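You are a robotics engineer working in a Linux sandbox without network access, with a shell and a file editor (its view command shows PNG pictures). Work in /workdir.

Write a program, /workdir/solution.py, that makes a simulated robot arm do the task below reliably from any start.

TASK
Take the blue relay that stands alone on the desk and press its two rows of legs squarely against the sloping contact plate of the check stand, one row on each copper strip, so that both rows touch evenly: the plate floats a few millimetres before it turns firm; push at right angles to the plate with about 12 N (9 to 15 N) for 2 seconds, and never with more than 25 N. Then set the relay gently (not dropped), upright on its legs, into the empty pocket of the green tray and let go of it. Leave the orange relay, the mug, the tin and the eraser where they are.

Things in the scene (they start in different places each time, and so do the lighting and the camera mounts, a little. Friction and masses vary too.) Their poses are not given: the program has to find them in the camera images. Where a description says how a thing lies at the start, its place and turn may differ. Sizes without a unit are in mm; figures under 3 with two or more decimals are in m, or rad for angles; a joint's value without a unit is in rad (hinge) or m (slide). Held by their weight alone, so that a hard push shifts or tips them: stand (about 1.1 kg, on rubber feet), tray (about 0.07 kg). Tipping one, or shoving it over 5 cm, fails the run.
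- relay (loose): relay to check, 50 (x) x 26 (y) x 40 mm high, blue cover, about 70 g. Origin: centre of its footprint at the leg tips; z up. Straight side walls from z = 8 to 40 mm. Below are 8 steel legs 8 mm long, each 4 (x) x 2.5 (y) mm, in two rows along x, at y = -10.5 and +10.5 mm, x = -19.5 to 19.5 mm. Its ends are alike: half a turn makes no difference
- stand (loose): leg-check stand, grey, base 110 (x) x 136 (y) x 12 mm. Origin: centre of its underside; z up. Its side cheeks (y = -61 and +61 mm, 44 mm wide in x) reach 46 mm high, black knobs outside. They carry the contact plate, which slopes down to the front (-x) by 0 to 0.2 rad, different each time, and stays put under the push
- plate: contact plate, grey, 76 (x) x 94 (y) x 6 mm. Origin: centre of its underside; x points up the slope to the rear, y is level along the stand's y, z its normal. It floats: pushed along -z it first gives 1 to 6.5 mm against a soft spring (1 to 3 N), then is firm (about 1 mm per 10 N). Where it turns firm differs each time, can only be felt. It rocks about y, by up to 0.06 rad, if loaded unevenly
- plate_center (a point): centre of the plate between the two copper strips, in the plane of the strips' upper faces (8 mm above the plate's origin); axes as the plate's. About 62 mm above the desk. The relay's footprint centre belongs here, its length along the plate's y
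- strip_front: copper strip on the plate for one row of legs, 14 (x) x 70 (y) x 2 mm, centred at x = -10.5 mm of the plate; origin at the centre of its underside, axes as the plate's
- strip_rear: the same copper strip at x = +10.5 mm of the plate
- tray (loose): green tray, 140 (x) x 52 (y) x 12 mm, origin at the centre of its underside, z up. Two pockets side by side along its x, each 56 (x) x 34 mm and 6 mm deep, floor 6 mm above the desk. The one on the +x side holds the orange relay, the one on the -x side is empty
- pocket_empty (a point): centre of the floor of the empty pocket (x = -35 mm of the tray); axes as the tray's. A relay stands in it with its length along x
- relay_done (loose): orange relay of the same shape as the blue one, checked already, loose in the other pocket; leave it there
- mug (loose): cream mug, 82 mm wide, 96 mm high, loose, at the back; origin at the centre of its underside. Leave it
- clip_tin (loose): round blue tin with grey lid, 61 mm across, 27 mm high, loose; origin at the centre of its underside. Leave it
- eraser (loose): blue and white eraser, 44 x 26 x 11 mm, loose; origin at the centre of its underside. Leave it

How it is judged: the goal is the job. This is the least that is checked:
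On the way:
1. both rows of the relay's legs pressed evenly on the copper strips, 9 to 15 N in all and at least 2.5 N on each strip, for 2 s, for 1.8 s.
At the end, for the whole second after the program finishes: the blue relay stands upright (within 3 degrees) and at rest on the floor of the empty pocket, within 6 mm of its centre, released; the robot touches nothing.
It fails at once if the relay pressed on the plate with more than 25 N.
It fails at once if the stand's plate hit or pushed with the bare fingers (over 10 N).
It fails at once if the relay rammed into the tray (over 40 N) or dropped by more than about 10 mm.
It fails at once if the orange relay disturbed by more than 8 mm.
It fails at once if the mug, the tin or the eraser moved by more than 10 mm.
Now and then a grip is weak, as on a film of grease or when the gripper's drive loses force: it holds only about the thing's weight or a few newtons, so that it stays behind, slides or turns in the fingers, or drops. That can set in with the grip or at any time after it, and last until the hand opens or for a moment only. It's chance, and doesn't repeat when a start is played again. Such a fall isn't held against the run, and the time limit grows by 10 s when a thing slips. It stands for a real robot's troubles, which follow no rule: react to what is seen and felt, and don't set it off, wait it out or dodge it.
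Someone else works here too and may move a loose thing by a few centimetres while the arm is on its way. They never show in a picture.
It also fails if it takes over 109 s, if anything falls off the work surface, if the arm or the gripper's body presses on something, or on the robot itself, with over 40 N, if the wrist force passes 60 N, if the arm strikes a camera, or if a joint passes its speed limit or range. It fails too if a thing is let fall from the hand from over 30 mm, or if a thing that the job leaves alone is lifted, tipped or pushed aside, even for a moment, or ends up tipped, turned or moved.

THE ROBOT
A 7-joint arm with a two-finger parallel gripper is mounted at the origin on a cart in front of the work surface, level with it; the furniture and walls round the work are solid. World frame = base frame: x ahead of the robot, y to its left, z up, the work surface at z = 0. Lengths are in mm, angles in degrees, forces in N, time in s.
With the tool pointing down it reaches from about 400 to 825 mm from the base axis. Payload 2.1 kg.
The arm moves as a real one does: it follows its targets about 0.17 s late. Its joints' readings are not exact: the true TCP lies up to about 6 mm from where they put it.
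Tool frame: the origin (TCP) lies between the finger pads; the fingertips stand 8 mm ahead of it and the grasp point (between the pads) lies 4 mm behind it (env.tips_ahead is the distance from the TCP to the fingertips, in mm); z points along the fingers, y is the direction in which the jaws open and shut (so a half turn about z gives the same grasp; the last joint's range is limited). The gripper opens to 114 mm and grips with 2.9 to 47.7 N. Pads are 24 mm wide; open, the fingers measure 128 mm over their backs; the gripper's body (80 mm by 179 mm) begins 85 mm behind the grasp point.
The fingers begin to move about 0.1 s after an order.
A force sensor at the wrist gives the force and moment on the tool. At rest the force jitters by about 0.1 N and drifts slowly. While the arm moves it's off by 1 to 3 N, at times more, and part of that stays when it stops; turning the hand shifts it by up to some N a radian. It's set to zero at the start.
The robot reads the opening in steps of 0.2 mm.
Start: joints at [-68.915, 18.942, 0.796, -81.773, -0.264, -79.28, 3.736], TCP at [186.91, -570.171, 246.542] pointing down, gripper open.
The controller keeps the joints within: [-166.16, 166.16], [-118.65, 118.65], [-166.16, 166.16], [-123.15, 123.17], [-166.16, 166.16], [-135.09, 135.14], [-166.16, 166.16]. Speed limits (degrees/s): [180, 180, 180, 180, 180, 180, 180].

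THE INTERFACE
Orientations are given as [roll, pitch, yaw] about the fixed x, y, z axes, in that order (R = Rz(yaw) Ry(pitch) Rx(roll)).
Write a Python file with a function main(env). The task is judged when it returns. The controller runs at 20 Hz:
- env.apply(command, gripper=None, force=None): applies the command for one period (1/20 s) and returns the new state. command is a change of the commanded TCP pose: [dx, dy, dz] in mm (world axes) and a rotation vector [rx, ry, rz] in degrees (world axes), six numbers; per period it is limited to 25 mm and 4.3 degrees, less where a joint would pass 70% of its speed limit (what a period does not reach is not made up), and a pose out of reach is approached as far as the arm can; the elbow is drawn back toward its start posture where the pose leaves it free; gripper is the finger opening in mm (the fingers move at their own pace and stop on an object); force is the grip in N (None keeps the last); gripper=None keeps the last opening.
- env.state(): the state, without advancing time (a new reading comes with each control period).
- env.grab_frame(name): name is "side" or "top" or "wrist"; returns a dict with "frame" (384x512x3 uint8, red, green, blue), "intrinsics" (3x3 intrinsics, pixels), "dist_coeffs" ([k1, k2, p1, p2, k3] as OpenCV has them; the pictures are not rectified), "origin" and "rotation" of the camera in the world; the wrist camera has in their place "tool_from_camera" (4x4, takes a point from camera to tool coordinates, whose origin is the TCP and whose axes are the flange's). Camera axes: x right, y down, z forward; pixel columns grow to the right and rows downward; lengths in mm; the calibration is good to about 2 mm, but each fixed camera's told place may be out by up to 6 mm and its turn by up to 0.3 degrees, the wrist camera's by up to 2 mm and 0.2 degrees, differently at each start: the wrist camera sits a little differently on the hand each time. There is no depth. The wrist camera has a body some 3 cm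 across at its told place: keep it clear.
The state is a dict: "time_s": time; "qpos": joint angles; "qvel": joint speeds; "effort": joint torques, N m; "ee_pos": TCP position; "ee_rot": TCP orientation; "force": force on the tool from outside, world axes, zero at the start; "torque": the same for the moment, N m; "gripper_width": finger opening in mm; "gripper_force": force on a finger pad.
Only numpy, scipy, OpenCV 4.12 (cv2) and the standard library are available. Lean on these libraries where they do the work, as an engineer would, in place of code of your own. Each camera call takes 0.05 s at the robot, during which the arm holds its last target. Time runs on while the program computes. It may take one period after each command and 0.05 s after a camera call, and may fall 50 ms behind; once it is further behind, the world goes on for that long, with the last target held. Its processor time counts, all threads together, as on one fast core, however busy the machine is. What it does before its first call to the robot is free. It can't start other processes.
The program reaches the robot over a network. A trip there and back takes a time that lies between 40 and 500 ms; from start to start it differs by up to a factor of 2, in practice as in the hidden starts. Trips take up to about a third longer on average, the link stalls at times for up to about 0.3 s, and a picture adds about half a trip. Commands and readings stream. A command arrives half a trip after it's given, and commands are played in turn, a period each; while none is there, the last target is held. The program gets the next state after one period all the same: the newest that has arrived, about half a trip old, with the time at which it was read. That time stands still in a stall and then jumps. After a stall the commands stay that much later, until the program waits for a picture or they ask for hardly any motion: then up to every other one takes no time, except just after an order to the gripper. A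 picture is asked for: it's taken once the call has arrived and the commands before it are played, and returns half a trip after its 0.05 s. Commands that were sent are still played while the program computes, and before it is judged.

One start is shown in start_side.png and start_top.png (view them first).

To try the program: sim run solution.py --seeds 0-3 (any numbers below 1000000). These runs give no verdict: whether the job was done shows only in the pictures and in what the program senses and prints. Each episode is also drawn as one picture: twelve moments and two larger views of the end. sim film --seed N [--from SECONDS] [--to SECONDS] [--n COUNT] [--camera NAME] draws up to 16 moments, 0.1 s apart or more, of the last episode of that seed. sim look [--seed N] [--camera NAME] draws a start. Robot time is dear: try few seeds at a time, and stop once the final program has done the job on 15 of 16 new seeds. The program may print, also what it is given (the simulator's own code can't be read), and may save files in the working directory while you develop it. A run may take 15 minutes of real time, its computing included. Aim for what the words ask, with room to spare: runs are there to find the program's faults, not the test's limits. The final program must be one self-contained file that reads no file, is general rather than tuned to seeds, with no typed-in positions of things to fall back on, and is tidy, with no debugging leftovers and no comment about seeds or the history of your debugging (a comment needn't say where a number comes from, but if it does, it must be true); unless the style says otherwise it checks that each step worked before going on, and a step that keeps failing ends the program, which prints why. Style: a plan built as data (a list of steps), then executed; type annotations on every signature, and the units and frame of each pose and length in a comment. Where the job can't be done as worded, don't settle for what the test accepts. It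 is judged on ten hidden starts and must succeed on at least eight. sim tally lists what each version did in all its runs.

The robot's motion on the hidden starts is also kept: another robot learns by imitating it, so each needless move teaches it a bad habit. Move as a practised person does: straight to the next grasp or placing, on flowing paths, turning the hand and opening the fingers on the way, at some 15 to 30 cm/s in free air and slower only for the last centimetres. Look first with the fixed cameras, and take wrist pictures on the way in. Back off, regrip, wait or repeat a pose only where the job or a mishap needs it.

View /workdir/start_side.png

View /workdir/start_top.png

```bash
cd /workdir; ls -la; sim --help; sim run --help; sim look --help; sim film --help; python -V; nproc
```

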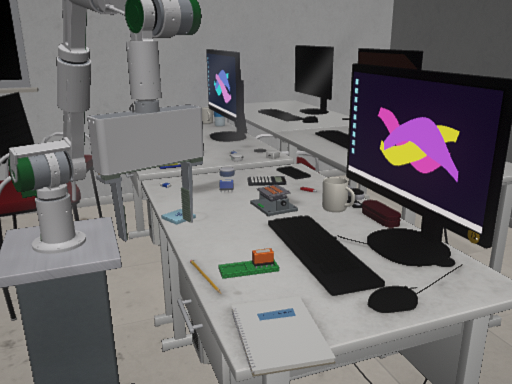

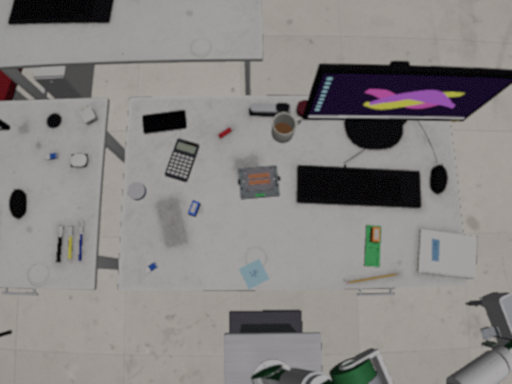

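```text
total 512
drwxr-xr-x  3 agent agent   4096 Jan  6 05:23 .
drwxr-xr-x 23 root  root    4096 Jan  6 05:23 ..
drwxr-xr-x  2 agent agent   4096 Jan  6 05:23 pics
-rw-r--r--  1 agent agent 269661 Jan  1  1970 start_side.png
-rw-r--r--  1 agent agent 239846 Jan  1  1970 start_top.png
usage: sim [-h] {run,look,film,tally} ...

positional arguments:
  {run,look,film,tally}

options:
  -h, --help            show this help message and exit
usage: sim run [-h] [--seeds SEEDS] [--film] program

positional arguments:
  program

options:
  -h, --help     show this help message and exit
  --seeds SEEDS
  --film
usage: sim look [-h] [--seed SEED] [--camera CAMERA]

options:
  -h, --help       show this help message and exit
  --seed SEED
  --camera CAMERA
usage: sim film [-h] [--seed SEED] [--from START] [--to STOP] [--n N]
                [--camera CAMERA]

options:
  -h, --help       show this help message and exit
  --seed SEED
  --from START
  --to STOP
  --n N
  --camera CAMERA
Python 3.13.15
4
```

```bash
cd /workdir; mkdir -p dev; cat > dev/grab.py <<'E'
import numpy as np, cv2, pickle, time, os
def main(env):
    s=env.state(); print(s, env.tips_ahead)
    d={n:env.grab_frame(n) for n in ("top","side","wrist")}
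    d['state']=env.state()
    print(d['state']['time_s'])
    for n in ("top","side","wrist"):
        print(n,{k:np.round(v,3).tolist() for k,v in d[n].items() if k!='frame'})
    pickle.dump(d,open('/workdir/dev/start_%d.pkl'%int(time.time()*1000),'wb'))
E
sim run dev/grab.py --seeds 0-1; ls dev pics; sim look --seed 2; sim tally
```

```text
seed 0: ran (2.27 s)
  peaks (forces smoothed over 0.04 s; joint_speed as a share of its limit): {'wrist_N': 0.16, 'joint_speed': 0.0}
  printed:
    {'time_s': 0.0, 'qpos': array([-68.95775287,  19.17876395,   0.99494172, -82.01682364,
            -0.25572236, -79.08786515,   3.80521327]), 'qvel': array([-0.2748169 ,  0.10429134, -0.17842943, -0.22835319,  0.25725774,
            0.19608815,  0.07657429]), 'effort': array([ 9.84983958e-02, -1.92286675e+01, -8.34572811e-01,  1.00532723e+01,
           -6.15241070e-01, -1.65775438e-02,  2.69335482e-02]), 'ee_pos': array([ 188.24811262, -569.38934021,  242.06297538]), 'ee_rot': array([-179.9428067 ,    0.28502158,  -71.77326808]), 'force': array([0., 0., 0.]), 'torque': array([-0.00172107, -0.00111325, -0.00258876]), 'gripper_force': 0.0, 'gripper_width': 113.62799999999999} 8.0
    0.85
    top {'intrinsics': [[404.326, 0.0, 251.106], [0.0, 404.326, 190.452], [0.0, 0.0, 1.0]], 'dist_coeffs': [-0.119, 0.0, 0.0, 0.0, 0.0], 'origin': [341.911, 74.368, 1356.157], 'rotation': [-168.542, -0.056, -90.27]}
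    side {'intrinsics': [[475.226, 0.0, 258.566], [0.0, 475.226, 192.681], [0.0, 0.0, 1.0]], 'dist_coeffs': [-0.002, 0.0, 0.0, 0.0, 0.0], 'origin': [72.764, -1320.369, 526.026], 'rotation': [-107.357, 1.278, -20.983]}
    wrist {'intrinsics': [[294.464, 0.0, 250.459], [0.0, 294.464, 191.099], [0.0, 0.0, 1.0]], 'dist_coeffs': [-0.057, 0.0, 0.0, 0.0, 0.0], 'tool_from_camera': [[-0.001, -0.972, -0.235, 70.3], [1.0, -0.0, -0.001, 18.479], [0.001, -0.235, 0.972, -170.156], [0.0, 0.0, 0.0, 1.0]]}
seed 1: ran (2.03 s)
  peaks (forces smoothed over 0.04 s; joint_speed as a share of its limit): {'wrist_N': 0.16, 'joint_speed': 0.0}
  printed:
    {'time_s': 0.0, 'qpos': array([-68.95710794,  19.179355  ,   0.9940423 , -82.0174656 ,
            -0.25554018, -79.08615926,   3.80393851]), 'qvel': array([-0.242133  ,  0.18729676,  0.2479956 , -0.03499681,  0.28531383,
            0.02643317,  0.14060802]), 'effort': array([ 1.00242846e-01, -1.92156872e+01, -8.28332675e-01,  1.00687239e+01,
           -6.03678322e-01, -1.15921730e-02,  2.67303106e-02]), 'ee_pos': array([ 188.24889721, -569.39370098,  242.05218269]), 'ee_rot': array([-179.94287505,    0.28454648,  -71.77223221]), 'force': array([0., 0., 0.]), 'torque': array([ 0.00255461, -0.00584484,  0.00172925]), 'gripper_force': 0.0, 'gripper_width': 113.62799999999999} 8.0
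    0.6583
    top {'intrinsics': [[404.326, 0.0, 251.106], [0.0, 404.326, 190.452], [0.0, 0.0, 1.0]], 'dist_coeffs': [-0.119, 0.0, 0.0, 0.0, 0.0], 'origin': [341.688, 63.678, 1351.674], 'rotation': [-169.941, -0.194, -91.09]}
    side {'intrinsics': [[475.226, 0.0, 258.566], [0.0, 475.226, 192.681], [0.0, 0.0, 1.0]], 'dist_coeffs': [-0.002, 0.0, 0.0, 0.0, 0.0], 'origin': [90.346, -1315.377, 549.228], 'rotation': [-109.048, 0.586, -20.377]}
    wrist {'intrinsics': [[294.464, 0.0, 250.459], [0.0, 294.464, 191.099], [0.0, 0.0, 1.0]], 'dist_coeffs': [-0.057, 0.0, 0.0, 0.0, 0.0], 'tool_from_camera': [[-0.001, -0.972, -0.235, 70.3], [1.0, -0.0, -0.001, 18.477], [0.001, -0.235, 0.972, -170.155], [0.0, 0.0, 0.0, 1.0]]}
2 run
dev:
grab.py
start_1799213037912.pkl
start_1799213037969.pkl

pics:
picture: /workdir/pics/look_1.png
version 1, dev/grab.py: 2 runs, on seeds 0-1; peak wrist force 0 N, highest fall 0 mm, largest shift of a thing to be left alone 0 mm
The program as it stands hasn't run.
```

```bash
cd /workdir; cat > dev/v.py <<'E'
import pickle,glob,cv2,numpy as np
fs=sorted(glob.glob('dev/start_*.pkl'))
for i,f in enumerate(fs):
    d=pickle.load(open(f,'rb'))
    top=cv2.resize(d['top']['frame'][70:310,100:480],None,fx=4,fy=4,interpolation=cv2.INTER_CUBIC)
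    cv2.imwrite(f'dev/top{i}.png',top[...,::-1])
    cv2.imwrite(f'dev/sw{i}.png',cv2.resize(np.hstack([d['side']['frame'],d['wrist']['frame']]),None,fx=1.8,fy=1.8,interpolation=cv2.INTER_CUBIC)[...,::-1])
E
python dev/v.py
```

View /workdir/pics/look_1.png

View /workdir/dev/top0.png

View /workdir/dev/sw0.png

View /workdir/dev/top1.png

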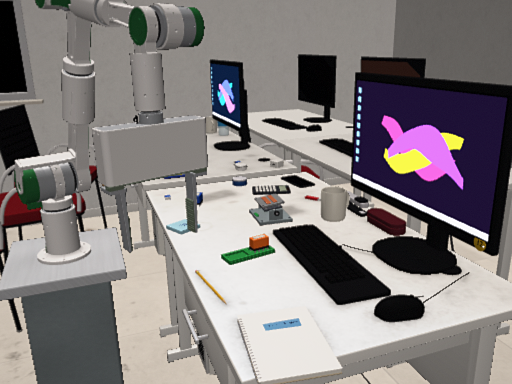

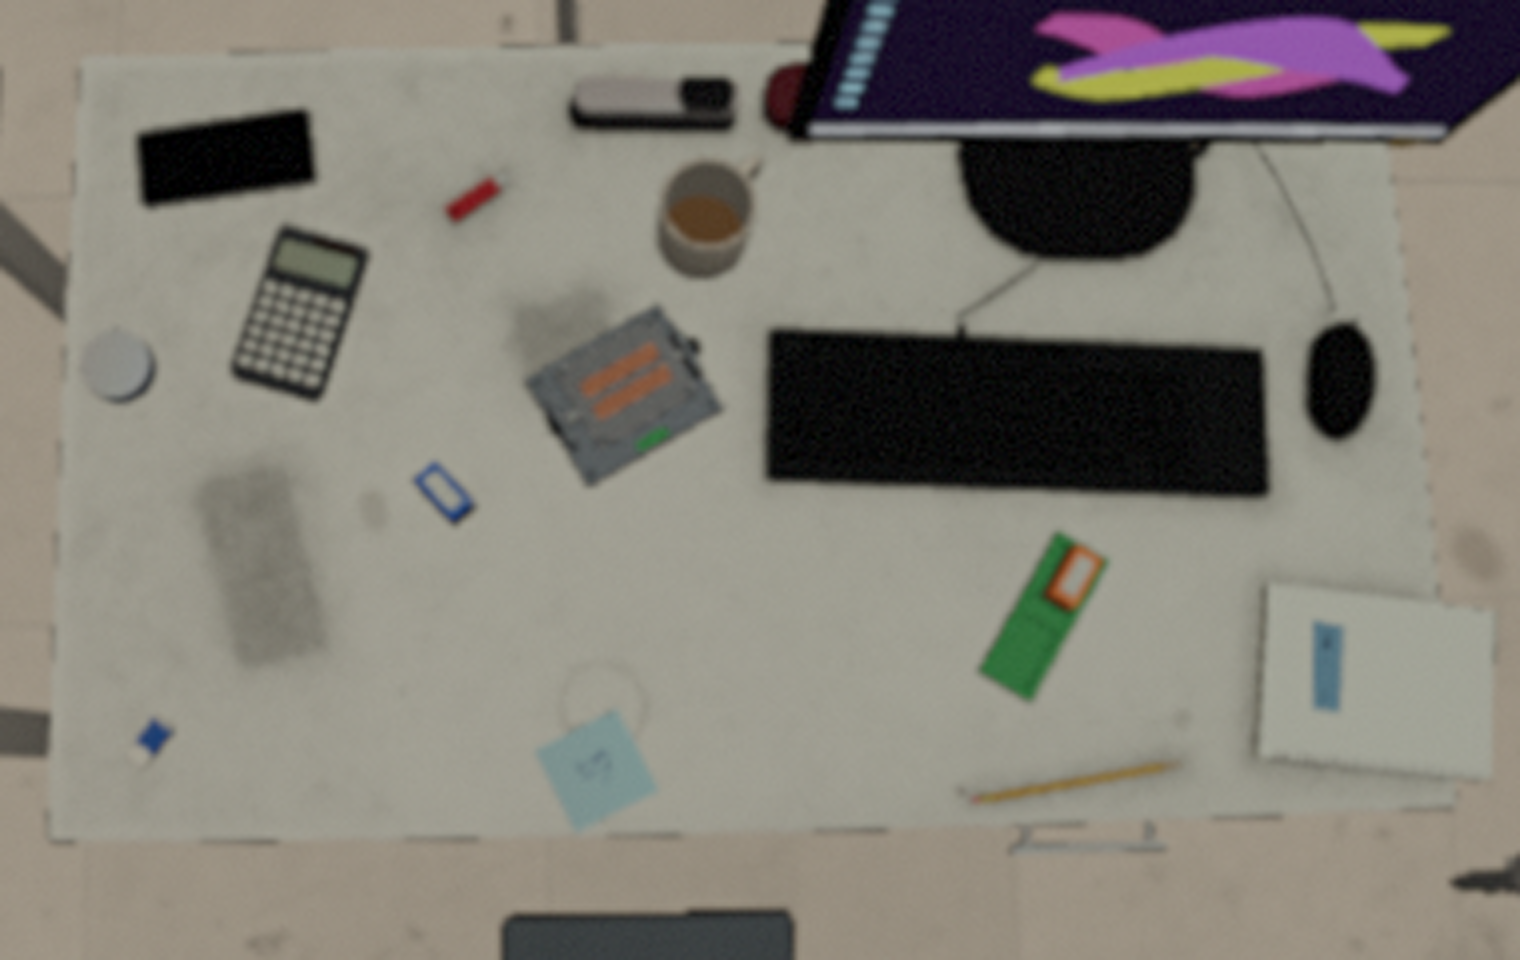

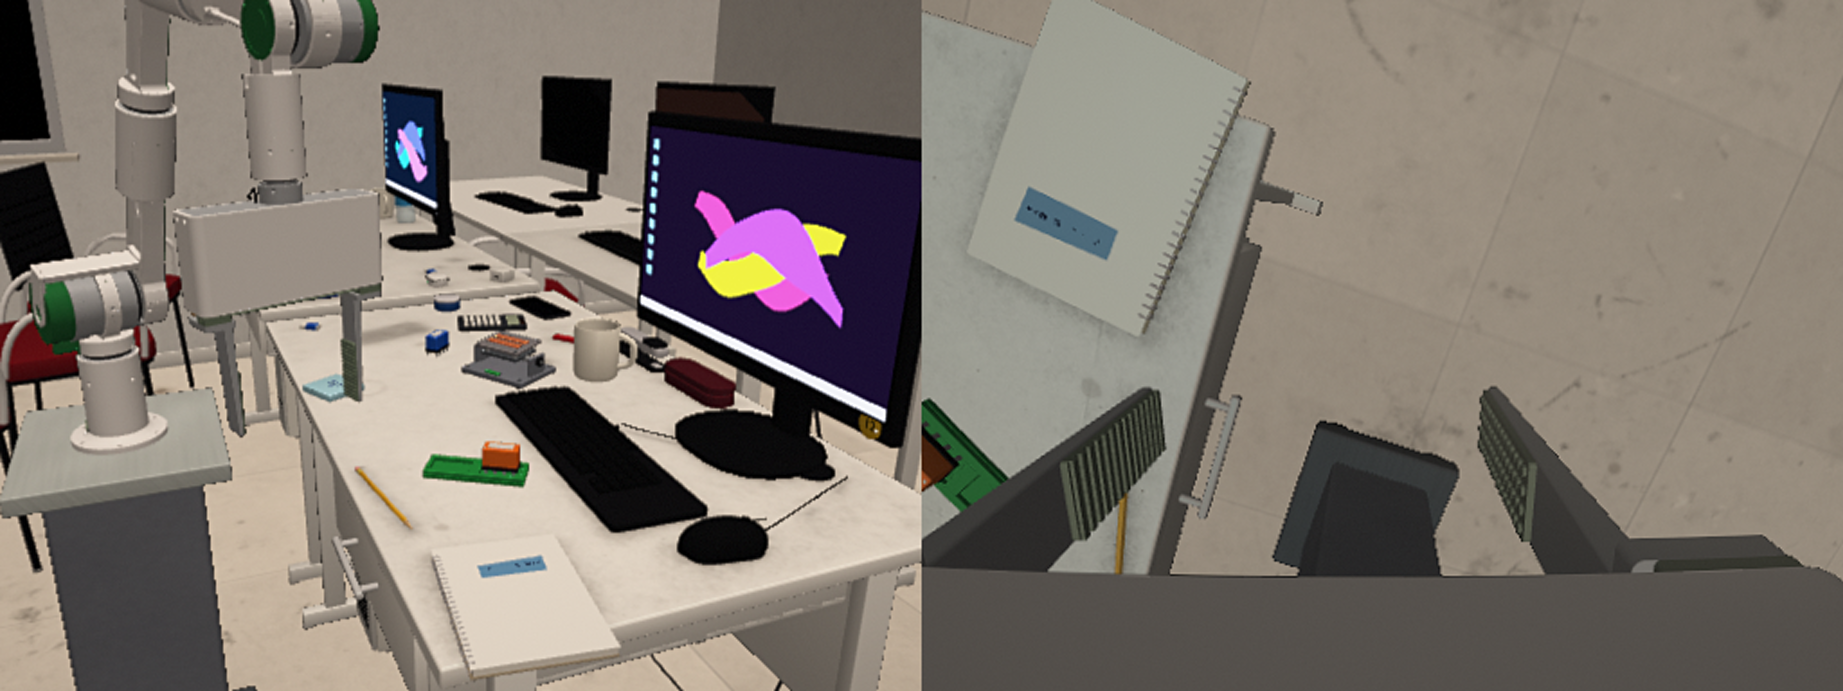

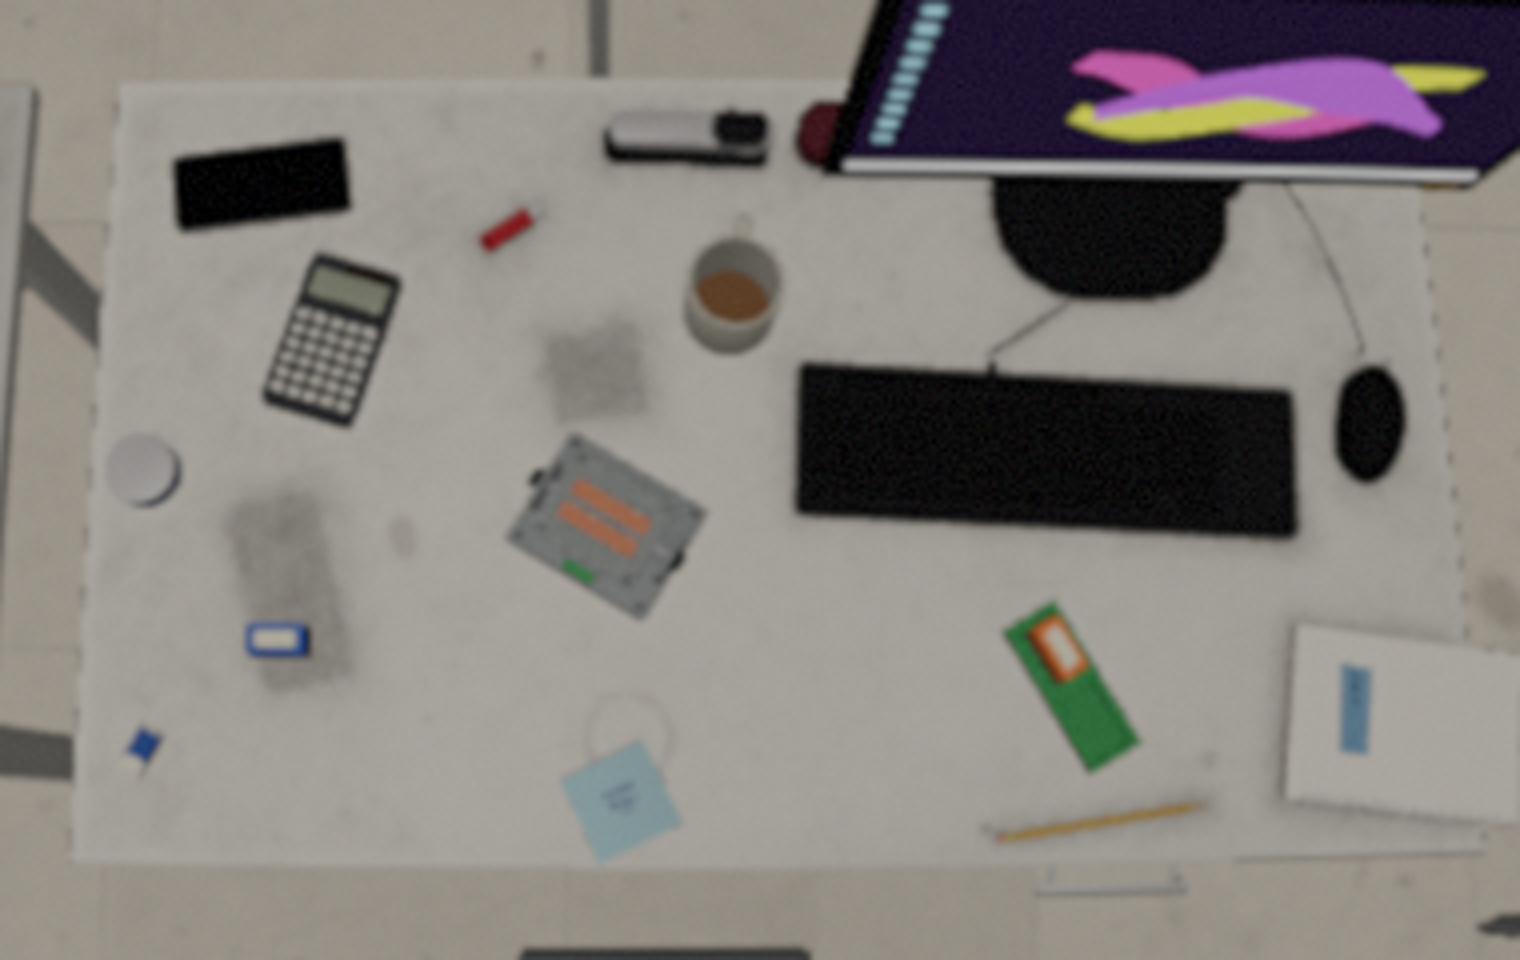

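```bash
cd /workdir; sed -i '/print/d; /for n in ("top","side","wrist"):$/d' dev/grab.py; sed -i 's/def main(env):/def main(env):\n    env.state()/' dev/grab.py; cat dev/grab.py; sim run dev/grab.py --seeds 2-9 | tail -3
cat > dev/v.py <<'E'
import pickle,glob,cv2,numpy as np
from scipy.spatial.transform import Rotation as R
fs=sorted(glob.glob('dev/start_*.pkl'))
out=[]
for i,f in enumerate(fs):
    d=pickle.load(open(f,'rb'))['top']
    X,Y=np.meshgrid(np.arange(900,250,-2.),np.arange(600,-600,-2.),indexing='ij')
    P=np.stack([X,Y,X*0+30],-1).reshape(-1,3)
    Pc=(P-d['origin'])@R.from_euler('xyz',d['rotation'],degrees=True).as_matrix()
    uv=cv2.projectPoints(Pc,np.zeros(3),np.zeros(3),np.array(d['intrinsics']),np.array(d['dist_coeffs']))[0].reshape(*X.shape,2).astype('f4')
    out.append(cv2.remap(d['frame'],uv,None,cv2.INTER_CUBIC))
while len(out)%3: out.append(out[0]*0)
cv2.imwrite('dev/tops.png',np.vstack([np.hstack(out[i:i+3]) for i in range(0,len(out),3)])[...,::-1])
E
python dev/v.py
```

View /workdir/dev/tops.png

```text
import numpy as np, cv2, pickle, time, os
def main(env):
    env.state()
    d={n:env.grab_frame(n) for n in ("top","side","wrist")}
    d['state']=env.state()
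    pickle.dump(d,open('/workdir/dev/start_%d.pkl'%int(time.time()*1000),'wb'))
seed 9: ran (2.02 s)
  peaks (forces smoothed over 0.04 s; joint_speed as a share of its limit): {'wrist_N': 0.16, 'joint_speed': 0.0}
8 run
```

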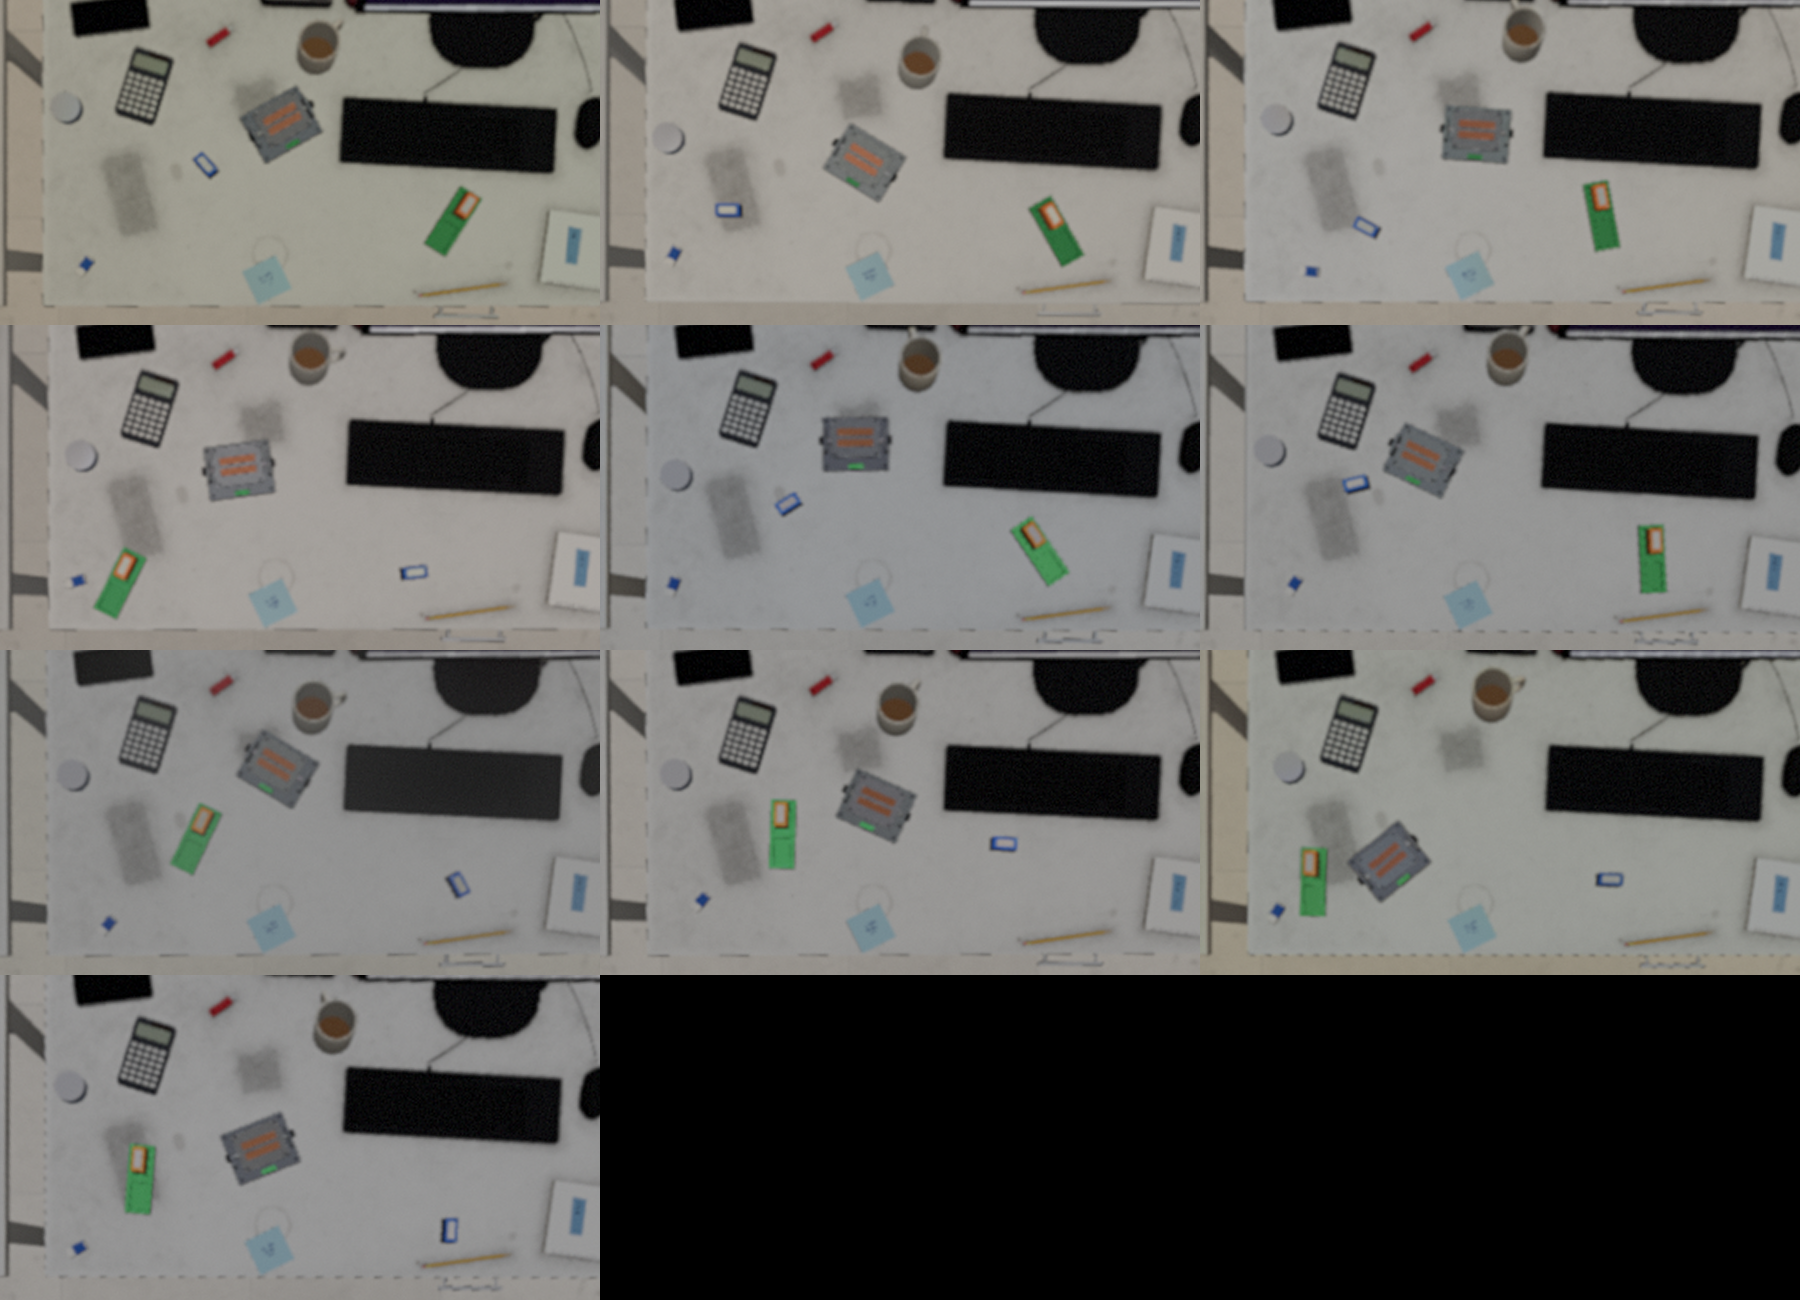

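```bash
cd /workdir; cat > dev/c.py <<'E'
import pickle,glob,cv2,numpy as np
from scipy.spatial.transform import Rotation as R
def ortho(d,z):
    X,Y=np.meshgrid(np.arange(280,800,2.),np.arange(-550,550,2.),indexing='xy')
    P=np.stack([X,Y,X*0+z],-1).reshape(-1,3)
    Pc=(P-d['origin'])@R.from_euler('xyz',d['rotation'],degrees=True).as_matrix()
    xy=Pc[:,:2]/Pc[:,2:]; xy*=1+d['dist_coeffs'][0]*(xy**2).sum(1,keepdims=True)
    K=np.array(d['intrinsics']);uv=(xy*K[0,0]+K[:2,2]).reshape(*X.shape,2).astype('f4')
    im=cv2.remap(d['frame'],uv,None,cv2.INTER_LINEAR).astype('f4')
    return im/np.median(im.reshape(-1,3),0)
def feats(im):
    r,g,b=im.transpose(2,0,1); s=im.max(2)+.15
    return dict(blue=(b-np.maximum(r,g))/s,green=(g-np.maximum(r,b))/s,orange=(r-np.maximum(g,b))/s)
def blobs(m):
    out=[]
    for c in cv2.findContours(m.astype('u1'),cv2.RETR_EXTERNAL,cv2.CHAIN_APPROX_SIMPLE)[0]:
        (x,y),(w,h),a=cv2.minAreaRect(c)
        if w<h: w,h,a=h,w,a+90
        if w>5: out.append((280+2*x,-550+2*y,2*w+2,2*h+2,(a+90)%180-90))
    return out
if __name__=='__main__':
  out=[]
  for f in sorted(glob.glob('dev/start_*.pkl')):
    d=pickle.load(open(f,'rb'))['top']
    F=feats(ortho(d,38))
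    print(f)
    for k,t in (('blue',.15),('green',.12),('orange',.12)):
        print('  ',k,np.round(blobs(F[k]>t)).astype(int).tolist())
    out.append(np.clip(np.dstack([F['blue'],F['green'],F['orange']])*500,0,255))
  cv2.imwrite('dev/f.png',np.vstack([np.hstack(out[:5]),np.hstack(out[5:10])]))
E
python dev/c.py
```

View /workdir/dev/f.png

```text
dev/start_1799213037912.pkl
   blue [[373, 426, 24, 21, -37], [570, 189, 51, 26, 45], [430, -543, 18, 12, -11]]
   green [[612, 16, 31, 14, -63], [458, -303, 138, 53, -33]]
   orange [[670, 42, 75, 20, -61], [652, 31, 75, 20, -61], [790, -36, 58, 18, -90], [315, -275, 24, 4, -90], [322, -321, 28, 4, -84], [489, -330, 56, 31, -34]]
dev/start_1799213037969.pkl
   blue [[394, 450, 23, 21, -27], [480, 343, 52, 30, -90], [426, -549, 22, 4, 0]]
   green [[535, 95, 30, 12, 58], [437, -310, 138, 53, 30]]
   orange [[571, 79, 75, 19, 59], [590, 68, 75, 19, 59], [772, -37, 60, 46, -90], [322, -286, 14, 2, -90], [469, -300, 53, 34, 29]]
dev/start_1799213127908.pkl
   blue [[357, 376, 22, 20, -90], [446, 267, 53, 26, 63], [418, -546, 62, 10, 0]]
   green [[586, 51, 32, 13, 84], [468, -201, 138, 53, 11]]
   orange [[629, 48, 74, 19, 87], [650, 47, 76, 19, 86], [506, -198, 53, 32, 9], [322, -278, 34, 4, -84], [330, -333, 16, 2, -90]]
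dev/start_1799213128249.pkl
   blue [[389, 442, 25, 20, -72], [405, -226, 52, 24, -84]]
   green [[385, 359, 139, 54, -27], [564, 116, 31, 14, -82]]
   orange [[417, 349, 52, 32, -27], [630, 126, 75, 18, -82], [609, 123, 74, 18, -82], [320, -300, 14, 4, -79]]
dev/start_1799213128416.pkl
   blue [[383, 451, 25, 22, -22], [541, 224, 50, 30, -59], [410, -545, 66, 12, 0]]
   green [[616, 89, 32, 14, -90], [448, -277, 139, 55, 34]]
   orange [[684, 91, 76, 18, -90], [664, 90, 74, 18, -90], [480, -264, 49, 30, 32], [317, -281, 36, 6, -83], [324, -331, 52, 4, -84]]
dev/start_1799213128612.pkl
   blue [[384, 409, 24, 21, -34], [582, 288, 52, 30, -76], [407, -543, 64, 17, -4]]
   green [[589, 174, 33, 14, 63], [433, -302, 138, 54, 3]]
   orange [[628, 163, 74, 18, 63], [647, 154, 74, 18, 63], [314, -280, 50, 5, -82], [468, -306, 50, 30, 0], [320, -323, 24, 4, -84]]
dev/start_1799213131158.pkl
   blue [[354, 382, 25, 20, -45], [431, -314, 49, 29, 28]]
   green [[522, 208, 137, 53, -26], [623, 69, 31, 13, 59]]
   orange [[557, 195, 50, 28, -27], [661, 53, 74, 17, 59], [679, 43, 73, 18, 58], [780, -24, 58, 38, -90]]
dev/start_1799213131484.pkl
   blue [[402, 394, 25, 20, -45], [512, -205, 52, 30, -90], [415, -546, 64, 10, 0]]
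   green [[531, 235, 140, 54, -2], [547, 67, 34, 15, 67]]
   orange [[570, 238, 50, 26, 0], [586, 52, 75, 19, 66], [606, 44, 75, 19, 66], [778, 7, 64, 42, -90], [322, -302, 83, 6, -83], [329, -353, 16, 4, -90], [332, -371, 16, 2, -90], [334, -390, 14, 4, -79]]
dev/start_1799213131767.pkl
   blue [[379, 443, 24, 22, -27], [452, -219, 16, 4, 82], [442, -217, 52, 26, -90], [410, -548, 62, 6, 0]]
   green [[436, 372, 139, 55, -2], [441, 193, 32, 15, -51]]
   orange [[474, 377, 50, 28, 0], [488, 232, 74, 18, -50], [472, 218, 73, 18, -51], [792, 15, 56, 14, -90], [324, -336, 143, 6, -82]]
dev/start_1799213131933.pkl
   blue [[355, 440, 24, 22, -63], [390, -297, 51, 31, -3], [418, -546, 62, 10, 0]]
   green [[492, 319, 141, 56, -4], [511, 63, 34, 15, -72]]
   orange [[530, 321, 50, 28, 0], [568, 83, 76, 19, -68], [548, 76, 75, 19, -68], [785, -68, 62, 28, -90], [323, -286, 14, 4, -90], [332, -349, 16, 2, -90], [338, -391, 16, 5, -82]]
[ WARN:0@0.364] global loadsave.cpp:1063 imwrite_ Unsupported depth image for selected encoder is fallbacked to CV_8U.
```

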